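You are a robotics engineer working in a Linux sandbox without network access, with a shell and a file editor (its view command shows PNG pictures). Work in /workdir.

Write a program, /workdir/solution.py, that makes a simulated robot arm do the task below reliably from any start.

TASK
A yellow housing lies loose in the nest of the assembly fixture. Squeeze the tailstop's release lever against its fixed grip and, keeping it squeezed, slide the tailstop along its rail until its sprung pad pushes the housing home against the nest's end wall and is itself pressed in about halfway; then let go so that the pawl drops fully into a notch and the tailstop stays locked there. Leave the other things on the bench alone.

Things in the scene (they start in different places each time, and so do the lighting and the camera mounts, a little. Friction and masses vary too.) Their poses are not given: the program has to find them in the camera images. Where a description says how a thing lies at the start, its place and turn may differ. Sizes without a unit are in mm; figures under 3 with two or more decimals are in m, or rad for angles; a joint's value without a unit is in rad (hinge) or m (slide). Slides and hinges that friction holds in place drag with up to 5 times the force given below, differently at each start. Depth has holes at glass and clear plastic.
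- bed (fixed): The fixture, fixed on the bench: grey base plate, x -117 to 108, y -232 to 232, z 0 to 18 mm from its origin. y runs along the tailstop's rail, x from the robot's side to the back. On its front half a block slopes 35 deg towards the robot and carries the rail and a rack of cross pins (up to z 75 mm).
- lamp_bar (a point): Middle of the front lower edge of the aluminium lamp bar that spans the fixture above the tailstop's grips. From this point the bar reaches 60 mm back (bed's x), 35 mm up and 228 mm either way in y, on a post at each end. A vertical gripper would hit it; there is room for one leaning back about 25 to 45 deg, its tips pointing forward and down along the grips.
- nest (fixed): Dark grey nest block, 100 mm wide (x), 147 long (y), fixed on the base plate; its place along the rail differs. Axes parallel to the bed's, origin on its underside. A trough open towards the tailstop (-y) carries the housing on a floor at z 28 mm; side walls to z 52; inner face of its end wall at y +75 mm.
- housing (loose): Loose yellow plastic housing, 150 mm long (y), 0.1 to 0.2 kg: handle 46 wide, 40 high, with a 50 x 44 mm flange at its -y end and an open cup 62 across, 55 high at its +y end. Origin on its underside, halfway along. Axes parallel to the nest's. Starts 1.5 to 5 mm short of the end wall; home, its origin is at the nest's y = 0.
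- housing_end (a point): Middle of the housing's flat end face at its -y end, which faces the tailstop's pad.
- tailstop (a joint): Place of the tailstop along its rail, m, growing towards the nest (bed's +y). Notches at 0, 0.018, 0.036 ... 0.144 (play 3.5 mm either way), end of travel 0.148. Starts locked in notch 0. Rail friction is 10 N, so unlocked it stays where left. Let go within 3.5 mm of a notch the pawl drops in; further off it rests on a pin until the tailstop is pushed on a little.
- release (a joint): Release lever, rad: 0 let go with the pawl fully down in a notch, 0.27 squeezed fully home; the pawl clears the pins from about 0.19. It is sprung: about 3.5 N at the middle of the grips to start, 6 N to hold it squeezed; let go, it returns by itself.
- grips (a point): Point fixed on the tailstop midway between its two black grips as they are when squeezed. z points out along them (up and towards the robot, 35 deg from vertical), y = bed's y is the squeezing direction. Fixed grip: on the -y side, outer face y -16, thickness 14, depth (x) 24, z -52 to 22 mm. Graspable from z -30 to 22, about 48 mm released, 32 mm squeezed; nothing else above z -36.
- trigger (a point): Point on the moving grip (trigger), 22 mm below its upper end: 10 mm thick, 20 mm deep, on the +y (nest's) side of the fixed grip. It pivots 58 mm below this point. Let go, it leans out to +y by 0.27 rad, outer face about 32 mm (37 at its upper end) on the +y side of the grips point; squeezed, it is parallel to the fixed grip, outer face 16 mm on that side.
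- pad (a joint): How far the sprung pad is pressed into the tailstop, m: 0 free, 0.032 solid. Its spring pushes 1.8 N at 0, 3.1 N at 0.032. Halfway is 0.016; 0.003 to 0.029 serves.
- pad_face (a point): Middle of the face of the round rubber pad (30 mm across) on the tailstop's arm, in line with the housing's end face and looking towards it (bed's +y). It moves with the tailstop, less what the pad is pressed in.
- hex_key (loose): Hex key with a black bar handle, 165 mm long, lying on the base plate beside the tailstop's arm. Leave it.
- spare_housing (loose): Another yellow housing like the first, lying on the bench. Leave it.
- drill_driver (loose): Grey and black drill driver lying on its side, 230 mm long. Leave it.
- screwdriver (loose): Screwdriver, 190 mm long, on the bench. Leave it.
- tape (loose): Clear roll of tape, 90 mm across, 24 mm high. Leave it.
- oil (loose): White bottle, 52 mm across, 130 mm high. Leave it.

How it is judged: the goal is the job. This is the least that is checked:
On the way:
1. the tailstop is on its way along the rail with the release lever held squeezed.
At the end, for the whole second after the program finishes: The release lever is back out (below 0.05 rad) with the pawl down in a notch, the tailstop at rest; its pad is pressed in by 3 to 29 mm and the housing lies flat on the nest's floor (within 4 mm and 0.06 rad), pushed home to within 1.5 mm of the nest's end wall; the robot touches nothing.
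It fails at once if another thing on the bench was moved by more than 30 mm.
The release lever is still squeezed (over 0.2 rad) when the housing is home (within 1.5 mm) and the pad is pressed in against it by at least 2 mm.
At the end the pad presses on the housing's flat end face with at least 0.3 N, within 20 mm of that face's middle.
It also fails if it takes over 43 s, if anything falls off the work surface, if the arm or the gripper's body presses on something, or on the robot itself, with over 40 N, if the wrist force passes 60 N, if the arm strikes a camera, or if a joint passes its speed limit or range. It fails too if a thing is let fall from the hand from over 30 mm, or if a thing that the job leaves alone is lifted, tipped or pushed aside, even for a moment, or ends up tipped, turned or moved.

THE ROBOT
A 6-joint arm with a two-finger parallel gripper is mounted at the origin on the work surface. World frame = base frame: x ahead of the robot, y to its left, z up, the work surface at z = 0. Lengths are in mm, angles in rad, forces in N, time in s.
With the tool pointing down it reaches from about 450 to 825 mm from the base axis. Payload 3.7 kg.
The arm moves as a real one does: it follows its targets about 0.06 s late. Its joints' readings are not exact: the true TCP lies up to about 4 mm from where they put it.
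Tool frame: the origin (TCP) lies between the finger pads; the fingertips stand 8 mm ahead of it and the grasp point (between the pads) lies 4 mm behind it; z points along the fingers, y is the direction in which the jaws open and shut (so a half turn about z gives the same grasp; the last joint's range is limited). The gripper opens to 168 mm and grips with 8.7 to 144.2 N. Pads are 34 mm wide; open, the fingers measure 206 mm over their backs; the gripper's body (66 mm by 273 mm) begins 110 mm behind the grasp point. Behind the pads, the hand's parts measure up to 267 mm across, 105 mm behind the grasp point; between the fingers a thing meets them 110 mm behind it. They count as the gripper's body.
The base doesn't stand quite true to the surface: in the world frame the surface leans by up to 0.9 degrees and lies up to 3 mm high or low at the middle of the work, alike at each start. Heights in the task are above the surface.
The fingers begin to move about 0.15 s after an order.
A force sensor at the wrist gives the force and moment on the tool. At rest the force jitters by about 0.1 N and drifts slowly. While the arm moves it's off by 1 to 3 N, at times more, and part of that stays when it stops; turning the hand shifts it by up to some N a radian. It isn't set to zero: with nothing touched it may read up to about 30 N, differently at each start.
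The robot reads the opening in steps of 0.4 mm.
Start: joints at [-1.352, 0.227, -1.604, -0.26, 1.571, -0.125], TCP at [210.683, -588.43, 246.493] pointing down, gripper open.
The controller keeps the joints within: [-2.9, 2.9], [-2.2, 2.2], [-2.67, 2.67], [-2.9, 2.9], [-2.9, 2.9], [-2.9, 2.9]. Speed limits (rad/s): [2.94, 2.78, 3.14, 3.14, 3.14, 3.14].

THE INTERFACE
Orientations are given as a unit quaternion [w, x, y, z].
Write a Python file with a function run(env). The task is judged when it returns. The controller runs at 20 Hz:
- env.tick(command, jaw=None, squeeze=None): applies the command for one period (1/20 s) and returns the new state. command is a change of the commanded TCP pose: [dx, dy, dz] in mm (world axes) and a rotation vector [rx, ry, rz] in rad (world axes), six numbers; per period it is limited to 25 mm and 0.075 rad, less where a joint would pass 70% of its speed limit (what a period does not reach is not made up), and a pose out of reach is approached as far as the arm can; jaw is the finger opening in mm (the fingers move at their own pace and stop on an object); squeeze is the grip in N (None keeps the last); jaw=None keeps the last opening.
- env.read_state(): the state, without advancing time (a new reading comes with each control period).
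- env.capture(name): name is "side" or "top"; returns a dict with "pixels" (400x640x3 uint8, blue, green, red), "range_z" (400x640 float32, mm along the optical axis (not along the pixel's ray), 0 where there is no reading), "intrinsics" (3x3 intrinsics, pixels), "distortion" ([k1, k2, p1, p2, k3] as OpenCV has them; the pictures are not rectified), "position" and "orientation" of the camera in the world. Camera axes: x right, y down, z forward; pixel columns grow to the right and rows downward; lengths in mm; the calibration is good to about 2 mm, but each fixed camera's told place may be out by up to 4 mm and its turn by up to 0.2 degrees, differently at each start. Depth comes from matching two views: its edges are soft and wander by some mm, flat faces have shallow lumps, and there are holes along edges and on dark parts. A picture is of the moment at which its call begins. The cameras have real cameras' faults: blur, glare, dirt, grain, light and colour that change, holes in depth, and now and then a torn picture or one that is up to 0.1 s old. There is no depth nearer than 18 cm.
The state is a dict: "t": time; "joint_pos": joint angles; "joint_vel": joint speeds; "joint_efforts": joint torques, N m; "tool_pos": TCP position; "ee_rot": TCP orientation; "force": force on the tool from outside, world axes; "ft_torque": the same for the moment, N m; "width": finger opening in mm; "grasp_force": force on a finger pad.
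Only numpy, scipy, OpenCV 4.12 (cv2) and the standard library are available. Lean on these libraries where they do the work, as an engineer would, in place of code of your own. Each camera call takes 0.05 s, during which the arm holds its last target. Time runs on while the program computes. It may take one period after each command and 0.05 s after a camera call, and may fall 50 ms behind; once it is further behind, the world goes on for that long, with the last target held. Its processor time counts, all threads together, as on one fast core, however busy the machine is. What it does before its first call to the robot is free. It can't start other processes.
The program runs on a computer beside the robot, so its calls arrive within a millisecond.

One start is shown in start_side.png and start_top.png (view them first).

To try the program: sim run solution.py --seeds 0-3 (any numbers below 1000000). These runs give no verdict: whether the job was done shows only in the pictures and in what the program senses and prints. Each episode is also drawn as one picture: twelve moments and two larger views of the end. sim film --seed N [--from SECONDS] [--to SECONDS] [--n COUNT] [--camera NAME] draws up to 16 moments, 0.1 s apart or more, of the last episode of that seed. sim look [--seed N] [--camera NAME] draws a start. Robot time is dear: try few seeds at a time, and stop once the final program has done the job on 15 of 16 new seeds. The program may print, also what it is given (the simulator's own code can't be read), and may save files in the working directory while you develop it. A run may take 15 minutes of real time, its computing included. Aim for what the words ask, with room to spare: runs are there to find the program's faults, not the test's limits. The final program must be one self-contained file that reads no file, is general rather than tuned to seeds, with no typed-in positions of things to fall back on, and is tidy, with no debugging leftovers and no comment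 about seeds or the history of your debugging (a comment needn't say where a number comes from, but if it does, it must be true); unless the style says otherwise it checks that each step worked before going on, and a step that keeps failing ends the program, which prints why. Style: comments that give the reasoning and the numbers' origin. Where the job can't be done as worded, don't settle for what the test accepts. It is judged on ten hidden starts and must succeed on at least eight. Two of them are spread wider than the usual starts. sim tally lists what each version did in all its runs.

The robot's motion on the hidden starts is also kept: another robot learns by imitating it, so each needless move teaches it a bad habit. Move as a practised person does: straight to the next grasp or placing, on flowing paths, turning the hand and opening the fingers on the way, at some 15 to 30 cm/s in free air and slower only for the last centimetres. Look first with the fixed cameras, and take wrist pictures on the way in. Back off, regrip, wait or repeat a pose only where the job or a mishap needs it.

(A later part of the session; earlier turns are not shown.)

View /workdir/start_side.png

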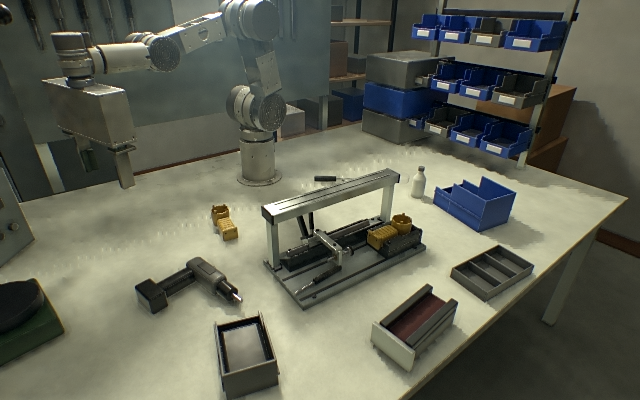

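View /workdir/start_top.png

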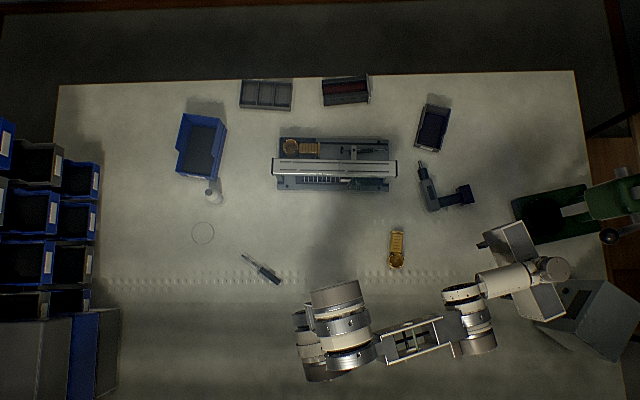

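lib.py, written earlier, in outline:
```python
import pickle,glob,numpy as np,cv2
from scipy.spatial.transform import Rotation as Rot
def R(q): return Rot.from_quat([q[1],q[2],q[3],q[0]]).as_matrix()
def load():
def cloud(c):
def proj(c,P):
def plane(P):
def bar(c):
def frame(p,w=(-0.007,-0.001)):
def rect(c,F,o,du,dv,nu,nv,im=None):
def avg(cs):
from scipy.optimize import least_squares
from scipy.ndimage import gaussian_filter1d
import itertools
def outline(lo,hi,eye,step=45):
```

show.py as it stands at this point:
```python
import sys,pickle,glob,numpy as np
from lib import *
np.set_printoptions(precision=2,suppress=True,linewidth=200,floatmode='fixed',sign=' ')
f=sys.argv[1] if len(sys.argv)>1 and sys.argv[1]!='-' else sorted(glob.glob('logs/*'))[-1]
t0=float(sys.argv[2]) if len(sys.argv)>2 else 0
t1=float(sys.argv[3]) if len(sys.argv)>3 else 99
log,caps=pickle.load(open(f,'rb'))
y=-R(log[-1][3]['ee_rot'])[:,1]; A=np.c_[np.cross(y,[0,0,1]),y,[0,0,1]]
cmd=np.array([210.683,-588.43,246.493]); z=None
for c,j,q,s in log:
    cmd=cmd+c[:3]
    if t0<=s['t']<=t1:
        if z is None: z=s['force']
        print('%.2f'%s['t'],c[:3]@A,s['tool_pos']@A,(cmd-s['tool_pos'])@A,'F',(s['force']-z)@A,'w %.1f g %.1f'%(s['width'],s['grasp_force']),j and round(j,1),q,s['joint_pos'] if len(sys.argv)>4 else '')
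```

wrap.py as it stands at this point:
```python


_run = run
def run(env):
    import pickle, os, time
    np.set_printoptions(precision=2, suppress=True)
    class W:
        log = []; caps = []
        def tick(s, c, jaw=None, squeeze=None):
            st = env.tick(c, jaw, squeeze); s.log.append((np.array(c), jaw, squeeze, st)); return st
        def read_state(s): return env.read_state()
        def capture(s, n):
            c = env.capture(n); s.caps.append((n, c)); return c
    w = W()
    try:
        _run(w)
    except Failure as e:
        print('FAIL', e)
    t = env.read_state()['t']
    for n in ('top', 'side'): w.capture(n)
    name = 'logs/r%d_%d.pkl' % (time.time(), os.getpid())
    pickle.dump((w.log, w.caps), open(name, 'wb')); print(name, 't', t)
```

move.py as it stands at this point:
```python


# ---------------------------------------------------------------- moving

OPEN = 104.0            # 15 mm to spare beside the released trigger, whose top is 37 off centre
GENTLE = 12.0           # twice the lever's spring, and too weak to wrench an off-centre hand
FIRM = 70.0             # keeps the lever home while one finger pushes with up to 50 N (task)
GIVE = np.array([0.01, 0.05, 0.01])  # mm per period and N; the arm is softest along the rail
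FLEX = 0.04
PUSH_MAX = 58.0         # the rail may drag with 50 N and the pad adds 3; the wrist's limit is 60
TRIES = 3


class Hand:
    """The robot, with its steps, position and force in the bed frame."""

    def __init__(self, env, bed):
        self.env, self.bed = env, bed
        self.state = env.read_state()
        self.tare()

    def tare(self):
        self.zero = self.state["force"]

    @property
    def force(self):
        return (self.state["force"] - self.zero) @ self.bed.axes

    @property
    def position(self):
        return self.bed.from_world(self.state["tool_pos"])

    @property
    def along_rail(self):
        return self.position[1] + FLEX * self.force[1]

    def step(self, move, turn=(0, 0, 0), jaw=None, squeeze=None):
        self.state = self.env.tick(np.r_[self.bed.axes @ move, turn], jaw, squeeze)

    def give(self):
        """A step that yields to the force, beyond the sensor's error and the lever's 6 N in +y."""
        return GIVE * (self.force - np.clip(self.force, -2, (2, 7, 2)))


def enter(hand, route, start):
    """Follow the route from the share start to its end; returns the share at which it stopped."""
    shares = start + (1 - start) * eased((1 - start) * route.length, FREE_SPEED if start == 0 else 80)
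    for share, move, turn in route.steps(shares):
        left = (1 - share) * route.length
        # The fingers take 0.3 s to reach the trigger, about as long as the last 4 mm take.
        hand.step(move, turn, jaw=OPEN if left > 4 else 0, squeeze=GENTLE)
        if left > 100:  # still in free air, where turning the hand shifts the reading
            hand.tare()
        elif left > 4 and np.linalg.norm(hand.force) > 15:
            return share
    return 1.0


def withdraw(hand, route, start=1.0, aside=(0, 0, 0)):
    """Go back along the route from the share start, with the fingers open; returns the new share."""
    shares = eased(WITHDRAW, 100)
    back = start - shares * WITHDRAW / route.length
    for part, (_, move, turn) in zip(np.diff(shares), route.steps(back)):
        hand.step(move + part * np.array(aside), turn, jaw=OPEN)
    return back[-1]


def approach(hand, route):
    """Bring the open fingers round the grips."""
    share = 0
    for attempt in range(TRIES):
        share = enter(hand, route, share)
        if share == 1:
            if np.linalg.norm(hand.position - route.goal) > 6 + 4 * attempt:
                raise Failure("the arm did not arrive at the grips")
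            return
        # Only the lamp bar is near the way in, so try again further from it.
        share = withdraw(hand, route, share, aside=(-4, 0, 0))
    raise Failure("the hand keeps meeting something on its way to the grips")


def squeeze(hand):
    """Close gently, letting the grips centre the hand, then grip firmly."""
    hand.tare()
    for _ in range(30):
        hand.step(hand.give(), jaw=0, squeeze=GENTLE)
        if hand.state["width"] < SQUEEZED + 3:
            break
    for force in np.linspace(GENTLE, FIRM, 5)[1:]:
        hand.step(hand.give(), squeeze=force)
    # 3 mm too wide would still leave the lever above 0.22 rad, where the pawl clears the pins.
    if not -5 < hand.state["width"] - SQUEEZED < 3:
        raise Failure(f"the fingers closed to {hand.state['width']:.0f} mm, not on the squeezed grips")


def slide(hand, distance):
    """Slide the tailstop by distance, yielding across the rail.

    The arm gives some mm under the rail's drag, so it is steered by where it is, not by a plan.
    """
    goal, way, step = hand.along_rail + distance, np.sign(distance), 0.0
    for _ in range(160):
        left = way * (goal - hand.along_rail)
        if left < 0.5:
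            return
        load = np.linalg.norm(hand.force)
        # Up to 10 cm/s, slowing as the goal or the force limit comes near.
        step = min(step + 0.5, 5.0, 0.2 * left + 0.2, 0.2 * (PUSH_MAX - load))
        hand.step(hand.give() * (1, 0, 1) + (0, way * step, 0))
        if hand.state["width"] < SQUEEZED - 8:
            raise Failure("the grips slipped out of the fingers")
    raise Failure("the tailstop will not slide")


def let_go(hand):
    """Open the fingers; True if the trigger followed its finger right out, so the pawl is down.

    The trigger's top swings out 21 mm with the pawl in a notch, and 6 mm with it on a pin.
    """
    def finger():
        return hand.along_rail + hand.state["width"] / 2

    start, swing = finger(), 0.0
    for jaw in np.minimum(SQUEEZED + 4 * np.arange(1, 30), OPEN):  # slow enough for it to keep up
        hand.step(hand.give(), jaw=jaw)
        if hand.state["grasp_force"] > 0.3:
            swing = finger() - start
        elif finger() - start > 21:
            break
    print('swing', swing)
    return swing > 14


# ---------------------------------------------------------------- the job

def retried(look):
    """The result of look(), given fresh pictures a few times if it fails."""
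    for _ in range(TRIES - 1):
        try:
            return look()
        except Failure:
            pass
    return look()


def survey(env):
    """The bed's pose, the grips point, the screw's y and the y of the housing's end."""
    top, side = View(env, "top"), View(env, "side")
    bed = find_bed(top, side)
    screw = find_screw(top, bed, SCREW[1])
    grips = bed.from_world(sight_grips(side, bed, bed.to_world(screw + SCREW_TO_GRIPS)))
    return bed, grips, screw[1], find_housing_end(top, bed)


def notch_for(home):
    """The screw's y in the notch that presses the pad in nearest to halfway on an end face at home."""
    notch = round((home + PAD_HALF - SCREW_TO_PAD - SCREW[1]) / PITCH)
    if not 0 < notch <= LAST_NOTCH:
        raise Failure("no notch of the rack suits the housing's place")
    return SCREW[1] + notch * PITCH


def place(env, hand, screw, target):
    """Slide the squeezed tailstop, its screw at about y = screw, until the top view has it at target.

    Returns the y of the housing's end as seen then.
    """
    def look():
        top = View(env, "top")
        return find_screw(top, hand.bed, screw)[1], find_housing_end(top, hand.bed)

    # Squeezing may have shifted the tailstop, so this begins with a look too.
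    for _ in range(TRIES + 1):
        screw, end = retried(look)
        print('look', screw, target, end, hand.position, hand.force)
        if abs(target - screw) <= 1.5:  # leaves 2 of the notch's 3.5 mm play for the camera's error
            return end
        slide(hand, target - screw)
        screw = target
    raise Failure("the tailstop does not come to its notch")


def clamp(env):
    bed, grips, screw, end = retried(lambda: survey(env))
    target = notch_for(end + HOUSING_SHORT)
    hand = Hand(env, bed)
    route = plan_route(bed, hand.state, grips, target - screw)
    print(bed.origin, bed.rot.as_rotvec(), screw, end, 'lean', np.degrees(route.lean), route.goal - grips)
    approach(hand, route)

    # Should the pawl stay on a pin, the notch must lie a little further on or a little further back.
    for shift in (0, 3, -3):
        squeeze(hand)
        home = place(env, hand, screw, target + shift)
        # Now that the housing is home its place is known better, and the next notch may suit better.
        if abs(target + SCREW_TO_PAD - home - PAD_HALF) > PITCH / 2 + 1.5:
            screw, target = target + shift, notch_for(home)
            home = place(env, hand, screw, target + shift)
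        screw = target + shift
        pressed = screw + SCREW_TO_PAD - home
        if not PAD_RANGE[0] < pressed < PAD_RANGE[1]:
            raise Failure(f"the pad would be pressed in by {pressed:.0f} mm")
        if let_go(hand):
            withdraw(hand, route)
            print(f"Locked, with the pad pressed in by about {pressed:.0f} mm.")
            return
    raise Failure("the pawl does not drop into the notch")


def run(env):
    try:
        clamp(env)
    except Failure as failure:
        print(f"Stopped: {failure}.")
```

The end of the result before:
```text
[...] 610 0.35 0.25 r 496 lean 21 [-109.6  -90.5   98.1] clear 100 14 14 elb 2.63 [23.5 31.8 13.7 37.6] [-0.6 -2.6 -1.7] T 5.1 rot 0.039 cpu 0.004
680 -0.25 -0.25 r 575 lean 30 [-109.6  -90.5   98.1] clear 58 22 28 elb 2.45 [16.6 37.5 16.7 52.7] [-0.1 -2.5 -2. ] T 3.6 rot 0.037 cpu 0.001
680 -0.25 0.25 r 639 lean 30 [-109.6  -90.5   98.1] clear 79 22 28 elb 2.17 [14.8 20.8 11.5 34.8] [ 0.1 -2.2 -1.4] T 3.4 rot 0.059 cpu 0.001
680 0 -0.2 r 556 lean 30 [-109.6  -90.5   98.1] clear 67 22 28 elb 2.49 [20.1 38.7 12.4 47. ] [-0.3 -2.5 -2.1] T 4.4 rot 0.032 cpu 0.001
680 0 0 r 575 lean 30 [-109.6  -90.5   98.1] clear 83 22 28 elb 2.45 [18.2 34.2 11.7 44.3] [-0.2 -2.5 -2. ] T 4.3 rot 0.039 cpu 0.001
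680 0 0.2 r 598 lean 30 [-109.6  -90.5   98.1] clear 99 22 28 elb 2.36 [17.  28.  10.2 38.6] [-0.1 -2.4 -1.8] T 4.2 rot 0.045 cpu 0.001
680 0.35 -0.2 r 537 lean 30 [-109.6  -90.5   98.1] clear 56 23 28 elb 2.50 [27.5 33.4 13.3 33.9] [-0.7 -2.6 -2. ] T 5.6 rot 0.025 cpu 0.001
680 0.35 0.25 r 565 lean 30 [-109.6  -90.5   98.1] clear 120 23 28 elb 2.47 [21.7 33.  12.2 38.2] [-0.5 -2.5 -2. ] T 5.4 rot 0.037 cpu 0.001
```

```bash
cd /workdir; python3 - <<'E'
from lib import *
for s,c in load()[:4]:
    P=cloud(c[1]).reshape(-1,3); m=(P[:,0]<-130)&(P[:,2]>350)&(P[:,2]<750)&(abs(P[:,1]-100)<400)
    print(np.percentile(P[m,0],[50,90,99,99.9]))
E
cat see.py plan.py move.py wrap.py > dev.py; sim run dev.py --seeds 0-2
```

```text
[-449.39523865 -435.21467121 -390.99829163 -168.36356672]
[-435.05103952 -423.80325746 -403.76456196 -183.08088909]
[-440.42446275 -426.44662291 -394.36455487 -183.63280047]
[-442.80945911 -429.5682148  -404.55969377 -188.30261595]
seed 0: stopped at 5.81 s: the force at the wrist passed 60 N (5.81 s)
  peaks (forces smoothed over 0.04 s; joint_speed as a share of its limit): {'wrist_N': 60.24, 'joint_speed': 0.32}
  printed:
    [580.93  35.92   1.43] [ 0.    0.01 -0.19] -81.5 59.0 lean 11.0 [-10.82   0.     6.55]
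    look -82.0 27.0 59.0 [-123.9   -91.68  110.45] [ 4.34 -1.69 -3.28]
seed 1: ran (10.1 s)
  peaks (forces smoothed over 0.04 s; joint_speed as a share of its limit): {'wrist_N': 27.41, 'joint_speed': 0.39}
  printed:
    [581.73 174.81  -1.44] [0.   0.01 0.18] -80.0 28.0 lean 21.0 [ 3.44  0.   -4.91]
    look -78.5 -9.0 29.0 [-107.6   -95.06   93.46] [-19.96  -3.13  15.67]
    look -9.0 -9.0 34.0 [-107.79  -25.35   93.15] [  0.13 -17.38  -2.37]
    swing 20.882590938364608
    Locked, with the pad pressed in by about 8 mm.
    logs/r1799221339_10841.pkl t 8.7
seed 2: ran (9.15 s)
  peaks (forces smoothed over 0.04 s; joint_speed as a share of its limit): {'wrist_N': 27.9, 'joint_speed': 0.56}
  printed:
    [ 639.11 -113.44   -0.82] [-0.    0.   -0.16] -79.0 49.0 lean 29.999999999999996 [ 3.44  0.   -4.91]
    look -79.0 9.0 49.0 [-108.24  -88.27   99.15] [ 3.63  3.1  -1.62]
    look 9.0 9.0 52.0 [-108.35    0.09   98.98] [  7.69 -14.18  -3.26]
    swing 21.379600152239117
    Locked, with the pad pressed in by about 8 mm.
    logs/r1799221338_10842.pkl t 7.75
seed 0 drawn, picture: /workdir/pics/film_27_0.png
seed 1 drawn, picture: /workdir/pics/film_27_1.png
seed 2 drawn, picture: /workdir/pics/film_27_2.png
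3 run
```

```bash
cd /workdir; sed -i 's/    except Failure as e:/    except BaseException as e:/; s/^    t = env.read_state().*/    t = w.log[-1][3]["t"] if w.log else 0/; s/^    for n in (.top., .side.): w.capture(n)/    try:\n        for n in ("top", "side"): w.capture(n)\n    except BaseException: pass/; s/s.log.append((np.array(c), jaw, squeeze, st)); return st/s.log.append((np.array(c), jaw, squeeze, st)); return st/' wrap.py; python3 show.py logs/r1799221339_10841.pkl 4.3; sim film --seed 0 --from 4.4 --to 5.8 --n 4
```

View /workdir/pics/film_27_0.png

```text
4.30 [ 2.17  0.01 -4.76] [481.06 -25.22 126.46] [ 2.54 -1.01 -6.06] F [ 0.00  0.00  0.00] w 103.9 g 0.0 104.0 12.0 
4.35 [ 1.98  0.01 -4.34] [483.03 -25.31 121.21] [ 2.55 -0.92 -5.15] F [-0.61 -0.43  0.80] w 103.9 g 0.0 104.0 12.0 
4.40 [ 1.79  0.00 -3.93] [484.88 -25.34 116.51] [ 2.49 -0.88 -4.37] F [-1.44  0.58  1.41] w 103.9 g 0.0 104.0 12.0 
4.45 [ 1.61  0.00 -3.52] [486.62 -25.38 112.37] [ 2.35 -0.84 -3.75] F [-1.51  0.05  0.82] w 103.9 g 0.0 104.0 12.0 
4.50 [ 1.43  0.00 -3.13] [488.23 -25.42 108.71] [ 2.17 -0.80 -3.22] F [-1.06  0.60  0.92] w 103.9 g 0.0 104.0 12.0 
4.55 [ 1.25  0.00 -2.75] [489.59 -25.43 105.43] [ 2.07 -0.78 -2.69] F [ 0.12 -0.11  1.08] w 103.9 g 0.0 104.0 12.0 
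4.60 [ 1.09  0.00 -2.38] [490.62 -25.39 102.44] [ 2.12 -0.81 -2.07] F [-0.52 -0.43  1.04] w 103.9 g 0.0 104.0 12.0 
4.65 [ 0.93  0.00 -2.03] [491.39 -25.33  99.77] [ 2.28 -0.88 -1.43] F [-0.63 -0.76  0.70] w 103.9 g 0.0 104.0 12.0 
4.70 [ 0.78  0.00 -1.70] [492.07 -25.27  97.51] [ 2.38 -0.93 -0.88] F [-1.08 -0.69 -0.45] w 103.9 g 0.0 104.0 12.0 
4.75 [ 0.64  0.00 -1.39] [492.81 -25.27  95.78] [ 2.27 -0.93 -0.54] F [-0.99  0.24  0.58] w 103.9 g 0.0 0 12.0 
4.80 [ 0.51  0.00 -1.11] [493.54 -25.30  94.46] [ 2.05 -0.90 -0.33] F [-1.40  0.14  0.64] w 103.9 g 0.0 0 12.0 
4.85 [ 0.39  0.00 -0.85] [494.29 -25.30  93.55] [ 1.68 -0.90 -0.27] F [-0.94  0.17  0.61] w 103.9 g 0.0 0 12.0 
4.90 [ 0.28  0.00 -0.62] [495.03 -25.34  92.97] [ 1.23 -0.86 -0.32] F [-1.33  0.13  0.61] w 100.8 g 0.0 0 12.0 
4.95 [ 0.20  0.00 -0.43] [495.64 -25.44  92.61] [ 0.82 -0.75 -0.38] F [-1.66 -0.28  0.43] w 94.5 g 0.0 0 12.0 
5.00 [ 0.12  0.00 -0.27] [496.08 -25.60  92.39] [ 0.49 -0.60 -0.43] F [-1.64 -0.28  0.80] w 87.1 g 0.0 0 12.0 
5.05 [ 0.06  0.00 -0.14] [496.39 -25.76  92.29] [ 0.25 -0.43 -0.47] F [-1.63  0.00  0.58] w 79.4 g 0.0 0 12.0 
5.10 [ 0.02  0.00 -0.05] [496.59 -25.91  92.29] [ 0.07 -0.29 -0.52] F [-1.30  0.23  0.45] w 71.6 g 0.0 0 12.0 
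5.15 [ 0.00  0.00 -0.01] [496.74 -25.88  92.36] [-0.08 -0.31 -0.60] F [-3.49  3.30  2.76] w 63.8 g 1.9 0 12.0 
5.20 [ 0.00  0.00  0.00] [496.95 -25.23  92.49] [-0.28 -0.96 -0.73] F [-4.42  5.16  3.95] w 56.4 g 2.2 0 12.0 
5.25 [ 0.00  0.00  0.00] [497.00 -25.19  92.55] [-0.33 -1.01 -0.79] F [-4.17  5.00  4.11] w 48.2 g 2.2 0 12.0 
5.30 [ 0.00  0.00  0.00] [497.02 -25.20  92.58] [-0.36 -1.00 -0.82] F [-4.06  4.82  4.54] w 40.5 g 2.3 0 12.0 
5.35 [ 0.00  0.00  0.00] [496.84 -27.72  92.62] [-0.17  1.52 -0.86] F [  7.45 -15.18  -8.70] w 33.1 g 12.5 0 12.0 
5.40 [ 0.09 -0.82 -0.10] [496.88 -28.05  92.62] [-0.12  1.03 -0.96] F [-5.47 -5.78 -0.63] w 31.5 g 26.6 None 26.5 
5.45 [-0.00 -0.35 -0.01] [496.91 -28.17  92.59] [-0.16  0.80 -0.94] F [-16.89  -2.20  11.78] w 31.5 g 41.1 None 41.0 
5.50 [-0.11 -0.17  0.07] [496.94 -28.32  92.59] [-0.30  0.77 -0.87] F [-25.93   0.65  17.26] w 31.1 g 55.6 None 55.5 
5.55 [-0.20 -0.03  0.12] [496.92 -28.43  92.59] [-0.48  0.85 -0.75] F [-23.32   0.16  18.59] w 30.7 g 70.1 None 70.0 
5.75 [-0.18  0.50  0.14] [496.88 -28.42  92.63] [-0.63  1.34 -0.65] F [-12.27  -1.36   6.13] w 30.7 g 70.1 None None 
5.80 [-0.07  1.00  0.02] [496.85 -28.39  92.66] [-0.66  2.30 -0.65] F [-2.99 -6.19 -2.11] w 30.7 g 70.1 None None 
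5.85 [-0.00  1.50 -0.02] [496.81 -28.34  92.66] [-0.62  3.75 -0.69] F [ 10.29 -11.91 -10.92] w 30.7 g 70.2 None None 
5.90 [ 0.12  2.00 -0.11] [496.80 -27.56  92.67] [-0.49  4.98 -0.80] F [ 16.27 -12.60 -15.41] w 30.7 g 70.2 None None 
5.95 [ 0.18  2.50 -0.15] [496.83 -25.95  92.66] [-0.34  5.87 -0.94] F [  8.48 -12.46 -11.89] w 30.7 g 70.2 None None 
6.00 [ 0.10  3.00 -0.12] [496.87 -23.95  92.62] [-0.29  6.87 -1.02] F [ -3.21 -13.33  -2.65] w 31.1 g 70.3 None None 
6.05 [ 0.00  3.50 -0.02] [496.91 -21.50  92.58] [-0.33  7.92 -1.00] F [-13.60 -13.71   6.80] w 31.1 g 70.4 None None 
6.10 [-0.08  4.00  0.03] [496.91 -18.30  92.56] [-0.41  8.72 -0.95] F [-14.95 -12.70   7.97] w 31.1 g 70.4 None None 
6.15 [-0.09  4.50  0.05] [496.89 -14.27  92.57] [-0.48  9.19 -0.91] F [-11.07 -12.65   4.72] w 31.1 g 70.4 None None 
6.20 [-0.06  5.00  0.02] [496.87  -9.67  92.58] [-0.52  9.59 -0.90] F [ -7.94 -11.99   1.24] w 31.1 g 70.4 None None 
6.25 [-0.02  5.00  0.02] [496.86  -4.65  92.58] [-0.52  9.57 -0.89] F [ -5.78 -11.79   0.36] w 31.1 g 70.4 None None 
6.30 [-0.00  5.00  0.01] [ 496.82    0.67   92.58] [-0.49  9.25 -0.87] F [ -1.05 -12.70  -2.76] w 31.1 g 70.3 None None 
6.35 [ 0.01  5.00 -0.02] [ 496.78    6.13   92.59] [-0.44  8.78 -0.90] F [  5.31 -12.13  -6.02] w 31.1 g 70.3 None None 
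6.40 [ 0.07  5.00 -0.05] [ 496.77   11.37   92.58] [-0.37  8.55 -0.93] F [  3.53 -10.91  -2.60] w 31.1 g 70.3 None None 
6.45 [ 0.05  5.00 -0.02] [ 496.78   16.30   92.55] [-0.32  8.61 -0.93] F [ -0.74 -12.55   0.10] w 31.1 g 70.3 None None 
6.50 [ 0.01  5.00  0.01] [ 496.78   21.22   92.53] [-0.31  8.69 -0.90] F [ -4.12 -13.14   3.03] w 31.1 g 70.3 None None 
6.55 [ 0.00  4.28  0.01] [ 496.77   26.20   92.52] [-0.30  8.00 -0.87] F [ -5.15 -10.82   5.06] w 31.1 g 70.3 None None 
6.60 [ 0.00  3.26  0.01] [ 496.75   30.75   92.52] [-0.28  6.71 -0.85] F [ -3.99 -11.27   2.37] w 31.1 g 70.3 None None 
6.65 [ 0.00  2.36  0.01] [ 496.73   34.55   92.52] [-0.26  5.26 -0.85] F [ -2.08 -13.30   0.71] w 31.1 g 70.3 None None 
6.70 [ 0.00  1.61  0.01] [ 496.72   37.14   92.52] [-0.25  4.28 -0.85] F [ -2.41 -14.17  -1.39] w 31.1 g 70.3 None None 
6.75 [-0.00  1.10 -0.02] [ 496.72   38.87   92.52] [-0.25  3.65 -0.86] F [ -1.35 -13.36  -0.68] w 31.1 g 70.3 None None 
6.80 [ 0.00  0.75 -0.01] [ 496.72   39.86   92.51] [-0.25  3.40 -0.86] F [ -3.09 -13.30  -0.11] w 31.1 g 70.3 None None 
6.85 [ 0.00  0.55 -0.01] [ 496.73   40.41   92.51] [-0.26  3.41 -0.86] F [ -3.68 -13.56   1.22] w 31.1 g 70.3 None None 
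6.90 [ 0.00  0.44  0.00] [ 496.73   40.75   92.51] [-0.26  3.51 -0.86] F [ -3.89 -13.97   1.22] w 31.1 g 70.3 None None 
6.95 [ 0.00  0.38  0.00] [ 496.74   41.02   92.51] [-0.27  3.62 -0.86] F [ -3.85 -13.84   0.77] w 31.1 g 70.4 None None 
7.00 [ 0.00  0.32  0.00] [ 496.74   41.29   92.51] [-0.27  3.67 -0.86] F [ -3.38 -14.07   0.33] w 31.1 g 70.4 None None 
7.20 [-0.00 -0.77 -0.01] [ 496.74   41.68   92.51] [-0.27  2.50 -0.87] F [ -3.65 -13.81   0.66] w 31.1 g 70.4 36.0 None 
7.25 [-0.00 -0.76 -0.00] [ 496.76   41.66   92.51] [-0.29  1.78 -0.87] F [ -9.02 -10.34   4.31] w 31.1 g 70.3 40.0 None 
7.30 [-0.04 -0.58 -0.00] [ 496.80   41.62   92.50] [-0.37  1.23 -0.86] F [-23.08  -6.69  13.82] w 30.7 g 70.2 44.0 None 
7.35 [-0.18 -0.40  0.09] [ 496.92   42.91   92.47] [-0.66 -0.46 -0.74] F [-3.85  4.36 -2.65] w 33.8 g 2.3 48.0 None 
7.40 [-0.00  0.00 -0.03] [ 497.02   43.07   92.51] [-0.77 -0.62 -0.82] F [-0.77  3.24 -2.54] w 37.7 g 1.8 52.0 None 
7.45 [ 0.01  0.00 -0.03] [ 497.04   42.93   92.52] [-0.78 -0.47 -0.86] F [-0.03  3.12 -2.33] w 41.6 g 1.7 56.0 None 
7.50 [ 0.01  0.00 -0.03] [ 497.05   42.93   92.52] [-0.77 -0.47 -0.89] F [ 0.13  3.21 -2.01] w 45.5 g 1.6 60.0 None 
7.55 [ 0.02  0.00 -0.03] [ 497.05   42.92   92.52] [-0.75 -0.47 -0.92] F [ 0.22  2.83 -1.71] w 49.4 g 1.5 64.0 None 
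7.60 [ 0.02  0.00 -0.02] [ 497.01   42.84   92.45] [-0.70 -0.38 -0.87] F [ 0.53  2.81 -1.33] w 53.3 g 1.4 68.0 None 
7.65 [ 0.02  0.00 -0.02] [ 496.94   42.71   92.31] [-0.61 -0.26 -0.75] F [ 0.59  2.38 -0.89] w 57.6 g 1.3 72.0 None 
7.70 [ 0.02  0.00 -0.02] [ 496.88   42.62   92.16] [-0.52 -0.16 -0.62] F [ 0.58  2.22 -0.78] w 61.5 g 1.2 76.0 None 
7.75 [ 0.02  0.00 -0.02] [ 496.82   42.53   92.03] [-0.44 -0.08 -0.50] F [ 0.26  1.90 -0.50] w 65.4 g 1.2 80.0 None 
7.80 [ 0.02  0.00 -0.01] [ 496.76   42.46   91.90] [-0.37 -0.01 -0.39] F [ 0.03  2.03 -0.33] w 69.2 g 1.1 84.0 None 
7.85 [ 0.02  0.00 -0.01] [ 496.71   42.29   91.81] [-0.30  0.16 -0.31] F [-1.44  0.33  0.80] w 73.5 g 0.0 88.0 None 
7.90 [-0.03 -0.00  0.08] [ 496.61   42.01   91.73] [-0.23  0.44 -0.15] F [-1.41 -0.20  0.55] w 77.4 g 0.0 104.0 None 
7.95 [-0.22 -0.00  0.48] [ 496.50   42.00   91.66] [-0.34  0.45  0.39] F [-0.84 -0.13  1.28] w 81.3 g 0.0 104.0 None 
8.00 [-0.52 -0.00  1.14] [ 495.91   42.05   91.22] [-0.28  0.40  1.98] F [-1.28  0.28  1.09] w 85.6 g 0.0 104.0 None 
8.05 [-0.88 -0.00  1.93] [ 494.68   42.17   90.78] [ 0.07  0.28  4.35] F [-1.62  0.79 -0.88] w 90.6 g 0.0 104.0 None 
8.10 [-1.25 -0.00  2.73] [ 493.22   42.31   91.40] [ 0.28  0.14  6.46] F [-1.87  0.42 -0.34] w 97.2 g 0.0 104.0 None 
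8.15 [-1.58 -0.00  3.45] [ 491.76   42.44   93.48] [ 0.17  0.00  7.84] F [-0.84 -0.64 -0.51] w 101.5 g 0.0 104.0 None 
8.20 [-1.83 -0.00  4.02] [ 490.25   42.46   96.86] [-0.15 -0.03  8.48] F [-0.89  1.36 -1.23] w 103.1 g 0.0 104.0 None 
8.25 [-2.00 -0.01  4.38] [ 488.70   42.46  101.31] [-0.60 -0.03  8.41] F [-2.28  0.58 -0.40] w 103.9 g 0.0 104.0 None 
8.30 [-2.06 -0.01  4.51] [ 487.14   42.45  106.55] [-1.10 -0.03  7.67] F [-2.03  1.50  1.12] w 103.9 g 0.0 104.0 None 
8.35 [-2.00 -0.01  4.38] [ 485.57   42.43  112.20] [-1.52 -0.01  6.41] F [-1.77  0.45  0.66] w 103.9 g 0.0 104.0 None 
8.40 [-1.83 -0.00  4.02] [ 483.71   42.42  117.58] [-1.50 -0.00  5.05] F [-0.81 -0.19  1.42] w 103.9 g 0.0 104.0 None 
8.45 [-1.58 -0.00  3.45] [ 482.00   42.41  122.59] [-1.37 -0.00  3.49] F [-0.72  0.03  0.53] w 103.9 g 0.0 104.0 None 
8.50 [-1.25 -0.01  2.73] [ 480.77   42.39  127.18] [-1.39  0.00  1.63] F [-1.36  0.04  0.86] w 103.9 g 0.0 104.0 None 
8.55 [-0.92 -0.08  1.91] [ 479.90   42.36  130.96] [-1.44 -0.04 -0.23] F [-1.66  0.75  1.45] w 103.9 g 0.0 104.0 None 
8.60 [-0.56 -0.08  1.12] [ 479.25   42.30  133.63] [-1.35 -0.07 -1.78] F [-1.71  1.06  1.13] w 103.9 g 0.0 104.0 None 
8.65 [-0.24 -0.04  0.47] [ 478.76   42.22  135.06] [-1.09 -0.03 -2.75] F [-1.74  0.30  1.69] w 103.9 g 0.0 104.0 None 
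8.70 [-0.04 -0.01  0.07] [ 478.37   42.15  135.16] [-0.74  0.04 -2.77] F [-1.39  0.03  1.32] w 103.9 g 0.0 104.0 None 
picture: /workdir/pics/part_0_0.png
```

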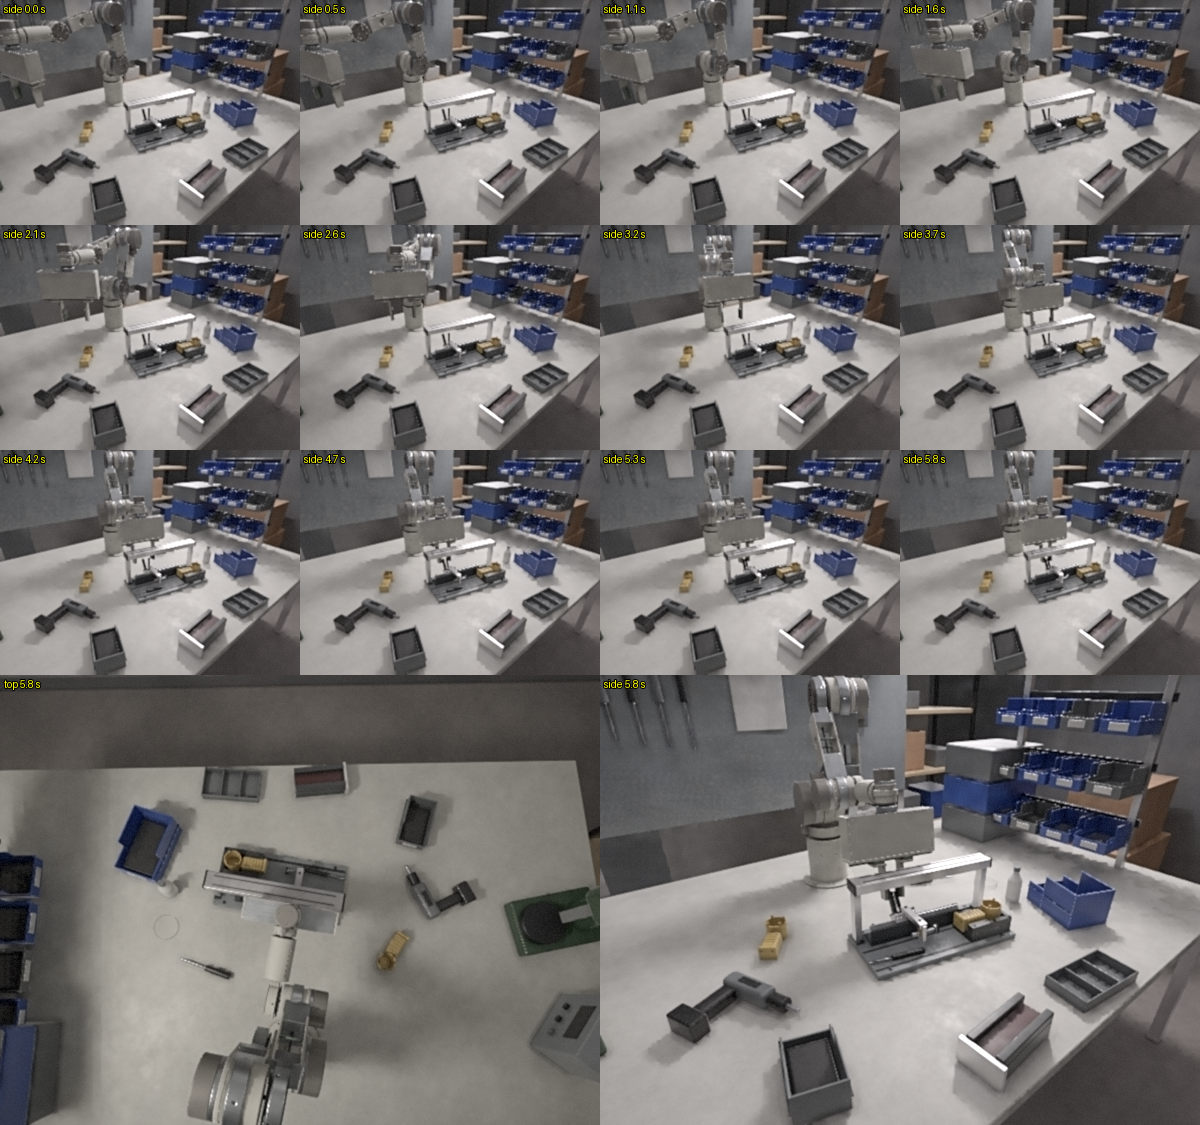

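```bash
cd /workdir; sed -i 's/GIVE = np.array(\[0.01, 0.05, 0.01\])/GIVE = np.array([0.003, 0.04, 0.003])/; s/min(step + 0.5, 5.0,/min(step + 0.3, 4.0,/; s/^FIRM = 70.0/FIRM = 45.0/' move.py; cat see.py plan.py move.py wrap.py > dev.py; sim run dev.py --seeds 0; python3 show.py - 4.3 7.9
```

```text
seed 0: ran (10.3 s)
  peaks (forces smoothed over 0.04 s; joint_speed as a share of its limit): {'wrist_N': 21.75, 'joint_speed': 0.32}
  printed:
    [580.93  35.92   1.43] [ 0.    0.01 -0.19] -81.5 59.0 lean 11.0 [-10.82   0.     6.55]
    look -82.0 27.0 59.0 [-123.89  -91.34  110.46] [ 2.03 -1.31 -1.87]
    look 26.0 27.0 61.0 [-123.91   17.99  109.95] [ -3.05 -19.98   4.03]
    swing 22.860380727886913
    Locked, with the pad pressed in by about 16 mm.
    logs/r1799221385_14262.pkl t 8.9
seed 0 drawn, picture: /workdir/pics/film_28_0.png
1 run
4.30 [ 0.36  0.00 -0.80] [ 439.23   51.91  114.42] [ 0.83 -0.53 -1.01] F [ 0.00  0.00  0.00] w 103.9 g 0.0 0 12.0 
4.35 [ 0.25  0.00 -0.55] [ 439.76   51.89  113.70] [ 0.55 -0.51 -0.84] F [-0.16 -0.20 -0.68] w 100.8 g 0.0 0 12.0 
4.40 [ 0.16  0.00 -0.34] [ 440.16   51.79  113.23] [ 0.31 -0.41 -0.71] F [-0.68  0.13 -0.27] w 94.5 g 0.0 0 12.0 
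4.45 [ 0.08  0.00 -0.18] [ 440.44   51.68  112.96] [ 0.11 -0.30 -0.62] F [-0.20  0.28 -0.51] w 87.1 g 0.0 0 12.0 
4.50 [ 0.03  0.00 -0.07] [ 440.63   51.63  112.85] [-0.05 -0.25 -0.58] F [-1.17  0.21  0.69] w 79.4 g 1.7 0 12.0 
4.55 [ 0.00  0.00 -0.01] [ 440.80   52.50  112.89] [-0.21 -1.12 -0.63] F [-2.90  5.81  2.93] w 72.0 g 2.2 0 12.0 
4.60 [ 0.00  0.00  0.00] [ 440.88   52.63  112.98] [-0.30 -1.25 -0.71] F [-2.95  4.88  3.57] w 64.2 g 2.2 0 12.0 
4.65 [ 0.00  0.00  0.00] [ 440.92   52.62  113.02] [-0.33 -1.24 -0.75] F [-2.92  4.85  3.73] w 56.4 g 2.3 0 12.0 
4.70 [ 0.00  0.00  0.00] [ 440.92   52.62  113.02] [-0.34 -1.24 -0.76] F [-3.05  4.86  3.93] w 48.6 g 2.3 0 12.0 
4.75 [ 0.00  0.00  0.00] [ 440.93   52.63  113.03] [-0.34 -1.24 -0.77] F [-3.00  4.76  4.14] w 40.5 g 2.4 0 12.0 
4.80 [ 0.00  0.00  0.00] [ 440.95   53.24  113.03] [-0.37 -1.86 -0.77] F [-3.92 14.60  3.32] w 33.1 g 5.8 0 12.0 
4.85 [-0.00  0.07 -0.00] [ 440.96   53.32  113.03] [-0.37 -1.87 -0.76] F [-3.16  7.59  3.07] w 31.5 g 20.2 None 20.25 
4.90 [ 0.00  0.00  0.00] [ 440.96   53.22  113.02] [-0.37 -1.77 -0.76] F [-2.40  5.87  2.29] w 31.1 g 28.5 None 28.5 
4.95 [ 0.00  0.00  0.00] [ 440.95   53.11  113.02] [-0.37 -1.66 -0.76] F [-1.54  5.35  1.61] w 30.7 g 36.8 None 36.75 
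5.00 [ 0.00  0.00  0.00] [ 440.95   53.01  113.03] [-0.36 -1.55 -0.76] F [-0.88  4.50  1.04] w 30.7 g 45.1 None 45.0 
5.20 [-0.00  0.30 -0.00] [ 440.96   52.99  113.01] [-0.37 -1.24 -0.75] F [-4.22  5.89  5.69] w 30.7 g 45.1 None None 
5.25 [-0.00  0.60  0.00] [ 440.96   52.99  113.01] [-0.37 -0.64 -0.74] F [-3.93  5.32  6.19] w 30.7 g 45.1 None None 
5.30 [-0.00  0.90  0.00] [ 440.95   53.03  113.00] [-0.36  0.22 -0.74] F [ 1.12  3.32  3.02] w 30.7 g 45.1 None None 
5.35 [ 0.01  1.20 -0.00] [ 440.92   53.09  113.00] [-0.33  1.37 -0.73] F [ 9.52 -0.27 -2.46] w 30.7 g 45.1 None None 
5.40 [ 0.03  1.50 -0.01] [ 440.91   53.17  112.96] [-0.29  2.78 -0.71] F [10.45 -5.58 -4.61] w 30.7 g 45.2 None None 
5.45 [ 0.03  1.80 -0.02] [ 440.91   53.26  112.92] [-0.26  4.49 -0.68] F [  9.08 -12.44  -2.90] w 31.1 g 45.4 None None 
5.50 [ 0.03  2.10 -0.01] [ 440.93   54.06  112.87] [-0.25  5.79 -0.65] F [  3.87 -13.66   1.71] w 31.1 g 45.6 None None 
5.55 [ 0.01  2.40 -0.00] [ 440.96   55.94  112.85] [-0.26  6.31 -0.63] F [ -1.30 -12.39   7.96] w 31.1 g 45.6 None None 
5.60 [-0.00  2.70  0.01] [ 440.96   58.26  112.84] [-0.26  6.69 -0.61] F [ -1.65 -12.56   7.46] w 31.1 g 45.6 None None 
5.65 [-0.00  3.00  0.01] [ 440.95   60.95  112.84] [-0.25  7.01 -0.60] F [ -0.62 -12.63   6.04] w 31.1 g 45.6 None None 
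5.70 [-0.00  3.30  0.00] [ 440.95   63.93  112.83] [-0.25  7.32 -0.60] F [  0.56 -12.98   5.26] w 31.1 g 45.6 None None 
5.75 [ 0.00  3.60 -0.00] [ 440.95   67.20  112.82] [-0.25  7.66 -0.59] F [  0.33 -13.18   5.70] w 31.1 g 45.6 None None 
5.80 [ 0.00  3.90 -0.00] [ 440.95   70.75  112.81] [-0.25  8.00 -0.57] F [ -0.69 -12.71   6.55] w 31.1 g 45.6 None None 
5.85 [-0.00  4.00  0.00] [ 440.95   74.59  112.79] [-0.25  8.16 -0.55] F [ -2.09 -12.82   7.18] w 31.1 g 45.6 None None 
5.90 [-0.00  4.00  0.00] [ 440.95   78.66  112.77] [-0.25  8.09 -0.53] F [ -2.76 -13.65   8.95] w 31.1 g 45.6 None None 
5.95 [-0.00  4.00  0.01] [ 440.94   82.79  112.76] [-0.25  7.96 -0.51] F [ -2.17 -12.15   9.04] w 31.1 g 45.6 None None 
6.00 [-0.00  4.00  0.01] [ 440.94   86.89  112.74] [-0.24  7.86 -0.48] F [ -2.60 -11.38   9.13] w 31.1 g 45.6 None None 
6.05 [-0.00  4.00  0.01] [ 440.93   90.94  112.73] [-0.24  7.81 -0.46] F [ -3.39 -12.18   8.35] w 31.1 g 45.6 None None 
6.10 [-0.00  4.00  0.01] [ 440.93   94.97  112.71] [-0.24  7.79 -0.44] F [ -3.23 -11.62   8.14] w 31.1 g 45.6 None None 
6.15 [-0.00  4.00  0.01] [ 440.93   98.98  112.70] [-0.24  7.78 -0.42] F [ -4.27 -12.14   8.19] w 31.1 g 45.6 None None 
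6.20 [-0.00  4.00  0.01] [ 440.93  102.99  112.69] [-0.24  7.76 -0.40] F [ -4.46 -12.50   7.95] w 31.1 g 45.6 None None 
6.25 [-0.00  4.00  0.01] [ 440.93  107.01  112.68] [-0.24  7.74 -0.38] F [ -5.47 -12.89   7.41] w 31.1 g 45.6 None None 
6.30 [-0.00  4.00  0.00] [ 440.93  111.03  112.67] [-0.24  7.72 -0.37] F [ -5.86 -13.38   6.82] w 31.1 g 45.6 None None 
6.35 [-0.00  4.00  0.00] [ 440.93  115.05  112.65] [-0.24  7.70 -0.35] F [ -5.62 -12.58   7.60] w 31.1 g 45.6 None None 
6.40 [-0.00  4.00  0.01] [ 440.93  119.06  112.63] [-0.25  7.69 -0.33] F [ -6.32 -12.33   7.01] w 31.1 g 45.6 None None 
6.45 [-0.01  4.00  0.00] [ 440.92  123.09  112.62] [-0.25  7.66 -0.31] F [ -6.47 -11.96   7.46] w 31.1 g 45.6 None None 
6.50 [-0.01  4.00  0.00] [ 440.92  127.10  112.61] [-0.25  7.65 -0.29] F [ -7.35 -12.80   7.14] w 31.1 g 45.6 None None 
6.55 [-0.01  4.00  0.00] [ 440.91  131.12  112.59] [-0.26  7.64 -0.27] F [ -7.21 -13.42   7.15] w 31.1 g 45.6 None None 
6.60 [-0.01  4.00  0.00] [ 440.91  135.13  112.58] [-0.26  7.62 -0.25] F [ -6.62 -12.84   7.17] w 31.1 g 45.6 None None 
6.65 [-0.01  4.00  0.00] [ 440.91  139.14  112.56] [-0.26  7.61 -0.23] F [ -5.47 -12.37   7.21] w 31.1 g 45.6 None None 
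6.70 [-0.00  4.00  0.00] [ 440.90  143.09  112.54] [-0.27  7.66 -0.21] F [ -5.86 -14.20   8.81] w 31.1 g 45.3 None None 
6.75 [-0.00  4.00  0.01] [ 440.91  146.86  112.51] [-0.28  7.89 -0.17] F [ -7.77 -14.62   8.62] w 31.1 g 45.6 None None 
6.80 [-0.01  3.38  0.01] [ 440.91  150.64  112.48] [-0.29  7.49 -0.13] F [-10.03 -14.66  10.38] w 31.1 g 45.6 None None 
6.85 [-0.02  2.63  0.01] [ 440.90  154.31  112.47] [-0.29  6.45 -0.11] F [ -7.17 -13.65  10.38] w 31.1 g 45.6 None None 
6.90 [-0.01  1.88  0.01] [ 440.88  157.29  112.45] [-0.28  5.36 -0.08] F [ -7.59 -13.60  10.46] w 31.1 g 45.5 None None 
6.95 [-0.01  1.29  0.02] [ 440.88  159.42  112.45] [-0.28  4.51 -0.06] F [ -6.88 -13.64   9.39] w 31.1 g 45.5 None None 
7.00 [-0.01  0.86  0.01] [ 440.87  160.79  112.44] [-0.28  4.01 -0.04] F [ -6.23 -13.72   8.37] w 31.1 g 45.6 None None 
7.05 [-0.00  0.59  0.01] [ 440.87  161.59  112.44] [-0.29  3.79 -0.03] F [ -5.67 -14.43   7.63] w 31.1 g 45.6 None None 
7.10 [-0.00  0.43  0.01] [ 440.87  162.05  112.44] [-0.29  3.77 -0.02] F [ -5.77 -14.09   7.17] w 31.1 g 45.6 None None 
7.15 [-0.00  0.34  0.01] [ 440.88  162.34  112.44] [-0.30  3.82 -0.01] F [ -5.90 -14.18   7.00] w 31.1 g 45.6 None None 
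7.35 [-0.00 -0.72  0.01] [ 440.88  162.63  112.44] [-0.31  2.81 -0.01] F [ -6.13 -13.94   7.08] w 31.1 g 45.6 36.0 None 
7.40 [-0.00 -0.71  0.01] [ 440.91  162.60  112.44] [-0.34  2.13  0.00] F [-11.63 -11.66  11.20] w 31.1 g 45.6 40.0 None 
7.45 [-0.02 -0.62  0.02] [ 440.92  162.58  112.44] [-0.37  1.54  0.02] F [-15.46  -9.90  14.21] w 31.1 g 45.5 44.0 None 
7.50 [-0.03 -0.55  0.03] [ 440.81  163.58  112.53] [-0.29 -0.02 -0.04] F [ 2.29  4.54 -3.02] w 33.8 g 2.0 48.0 None 
7.55 [ 0.01  0.00 -0.01] [ 440.81  163.60  112.61] [-0.28 -0.04 -0.13] F [ 1.96  4.03 -3.10] w 37.7 g 1.9 52.0 None 
7.60 [ 0.01  0.00 -0.01] [ 440.80  163.38  112.62] [-0.26  0.18 -0.15] F [ 1.80  3.56 -2.92] w 41.6 g 1.8 56.0 None 
7.65 [ 0.01 -0.01 -0.01] [ 440.79  163.37  112.61] [-0.25  0.19 -0.15] F [ 1.81  3.42 -2.54] w 45.5 g 1.7 60.0 None 
7.70 [ 0.01 -0.02 -0.01] [ 440.76  163.36  112.58] [-0.21  0.18 -0.13] F [ 1.77  3.38 -2.43] w 49.4 g 1.6 64.0 None 
7.75 [ 0.01 -0.02 -0.01] [ 440.74  163.35  112.56] [-0.18  0.17 -0.12] F [ 1.55  3.21 -2.32] w 53.3 g 1.5 68.0 None 
7.80 [ 0.01 -0.02 -0.01] [ 440.72  163.37  112.54] [-0.16  0.12 -0.11] F [ 1.61  3.20 -2.15] w 57.6 g 1.4 72.0 None 
7.85 [ 0.01 -0.02 -0.01] [ 440.71  163.40  112.52] [-0.13  0.08 -0.11] F [ 1.38  2.81 -2.04] w 61.5 g 1.3 76.0 None 
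7.90 [ 0.01 -0.04 -0.01] [ 440.70  163.41  112.52] [-0.12  0.02 -0.11] F [ 1.15  2.77 -1.89] w 65.4 g 1.2 80.0 None
```

```bash
cd /workdir; python3 - <<'E'
s=open('move.py').read()
s=s.replace('''        if left > 100:  # still in free air, where turning the hand shifts the reading
            hand.tare()
        elif left > 4 and np.linalg.norm(hand.force) > 15:
            return share
''','''        if 4 < left < 100 and np.linalg.norm(hand.force) > 15:
            return share
        # Turning the hand shifts the reading: zero it in free air, and again just before the grasp.
        if left >= 100 or 2 < left <= 4:
            hand.tare()
''')
s=s.replace('''firmly."""
    hand.tare()
''','''firmly."""
''')
s=s.replace("0.2 * (PUSH_MAX - load)","0.1 * (PUSH_MAX - load)").replace("range(160)","range(300)")
s=s.replace("hand.step(hand.give(), jaw=jaw)","hand.step((0, 0, 0), jaw=jaw)")
open('move.py','w').write(s)
E
cat > exp.py <<'E'

def run(env):
    bed, grips, screw, end = retried(lambda: survey(env))
    hand = Hand(env, bed)
    route = plan_route(bed, hand.state, grips, 60)
    print('start', screw, 'lean', np.degrees(route.lean))
    approach(hand, route)
    for off in (-9, -6.5, -5, -3.5, -2, 2, 3.5, 5, 6.5):
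        squeeze(hand)
        screw = find_screw(View(env, 'top'), bed, screw)[1]
        slide(hand, SCREW[1] + 18 + off - screw)
        screw = find_screw(View(env, 'top'), bed, SCREW[1] + 18 + off)[1]
        ok = let_go(hand)
        s2 = find_screw(View(env, 'top'), bed, screw)[1]
        print('off', screw - SCREW[1] - 18, s2 - SCREW[1] - 18, ok)
E
cat see.py plan.py move.py exp.py wrap.py > e.py; sim run e.py --seeds 20-21
```

```text
seed 20: stopped at 25.20 s: the program stopped with an error, or used up its computing time (25.2 s)
  peaks (forces smoothed over 0.04 s; joint_speed as a share of its limit): {'wrist_N': 35.15, 'joint_speed': 0.53}
  printed:
    Traceback (most recent call last):
      File "/workdir/e.py", line 614, in run
        pickle.dump((w.log, w.caps), open(name, 'wb')); print(name, 't', t)
        ~~~~~~~~~~~^^^^^^^^^^^^^^^^^^^^^^^^^^^^^^^^^^^
    OSError: [Errno 27] File too large
    start -81.5 lean 29.999999999999996
    swing 10.144461751213683
    off -9.5 -9.0 False
    swing 16.74641328627989
    off -6.0 -5.5 True
    swing 19.939674526415523
    off -5.0 -5.0 True
    swing 20.09631273006132
    off -2.5 -2.5 True
    swing 19.521013809095123
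    off -1.5 -2.5 True
    swing 10.191067380908216
    off 2.0 2.0 False
    swing 8.695148994269537
    off 3.0 3.0 False
    swing 7.990550531038821
    off 6.0 6.0 False
    swing 7.082685686354367
    off 6.5 6.5 False
seed 21: stopped at 23.85 s: the program stopped with an error, or used up its computing time (23.85 s)
  peaks (forces smoothed over 0.04 s; joint_speed as a share of its limit): {'wrist_N': 28.69, 'joint_speed': 0.31}
  printed:
    Traceback (most recent call last):
      File "/workdir/e.py", line 614, in run
        pickle.dump((w.log, w.caps), open(name, 'wb')); print(name, 't', t)
        ~~~~~~~~~~~^^^^^^^^^^^^^^^^^^^^^^^^^^^^^^^^^^^
    OSError: [Errno 27] File too large
    start -83.0 lean 9.0
    swing 8.640356558029026
    off -8.5 -8.5 False
    swing 15.226694642460501
    off -6.0 -5.5 True
    swing 17.278717341976538
    off -4.5 -4.5 True
    swing 22.672649341975337
    off -3.5 -3.5 True
    swing 21.042748583824412
    off -2.5 -2.5 True
    swing 14.671571923708797
    off 3.0 2.5 True
    swing 13.150083851101598
    off 3.0 3.0 False
    swing 9.350927483594646
    off 5.0 5.5 False
    swing 7.579417861141437
    off 6.0 6.0 False
seed 20 drawn, picture: /workdir/pics/film_30_20.png
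seed 21 drawn, picture: /workdir/pics/film_30_21.png
2 run
```

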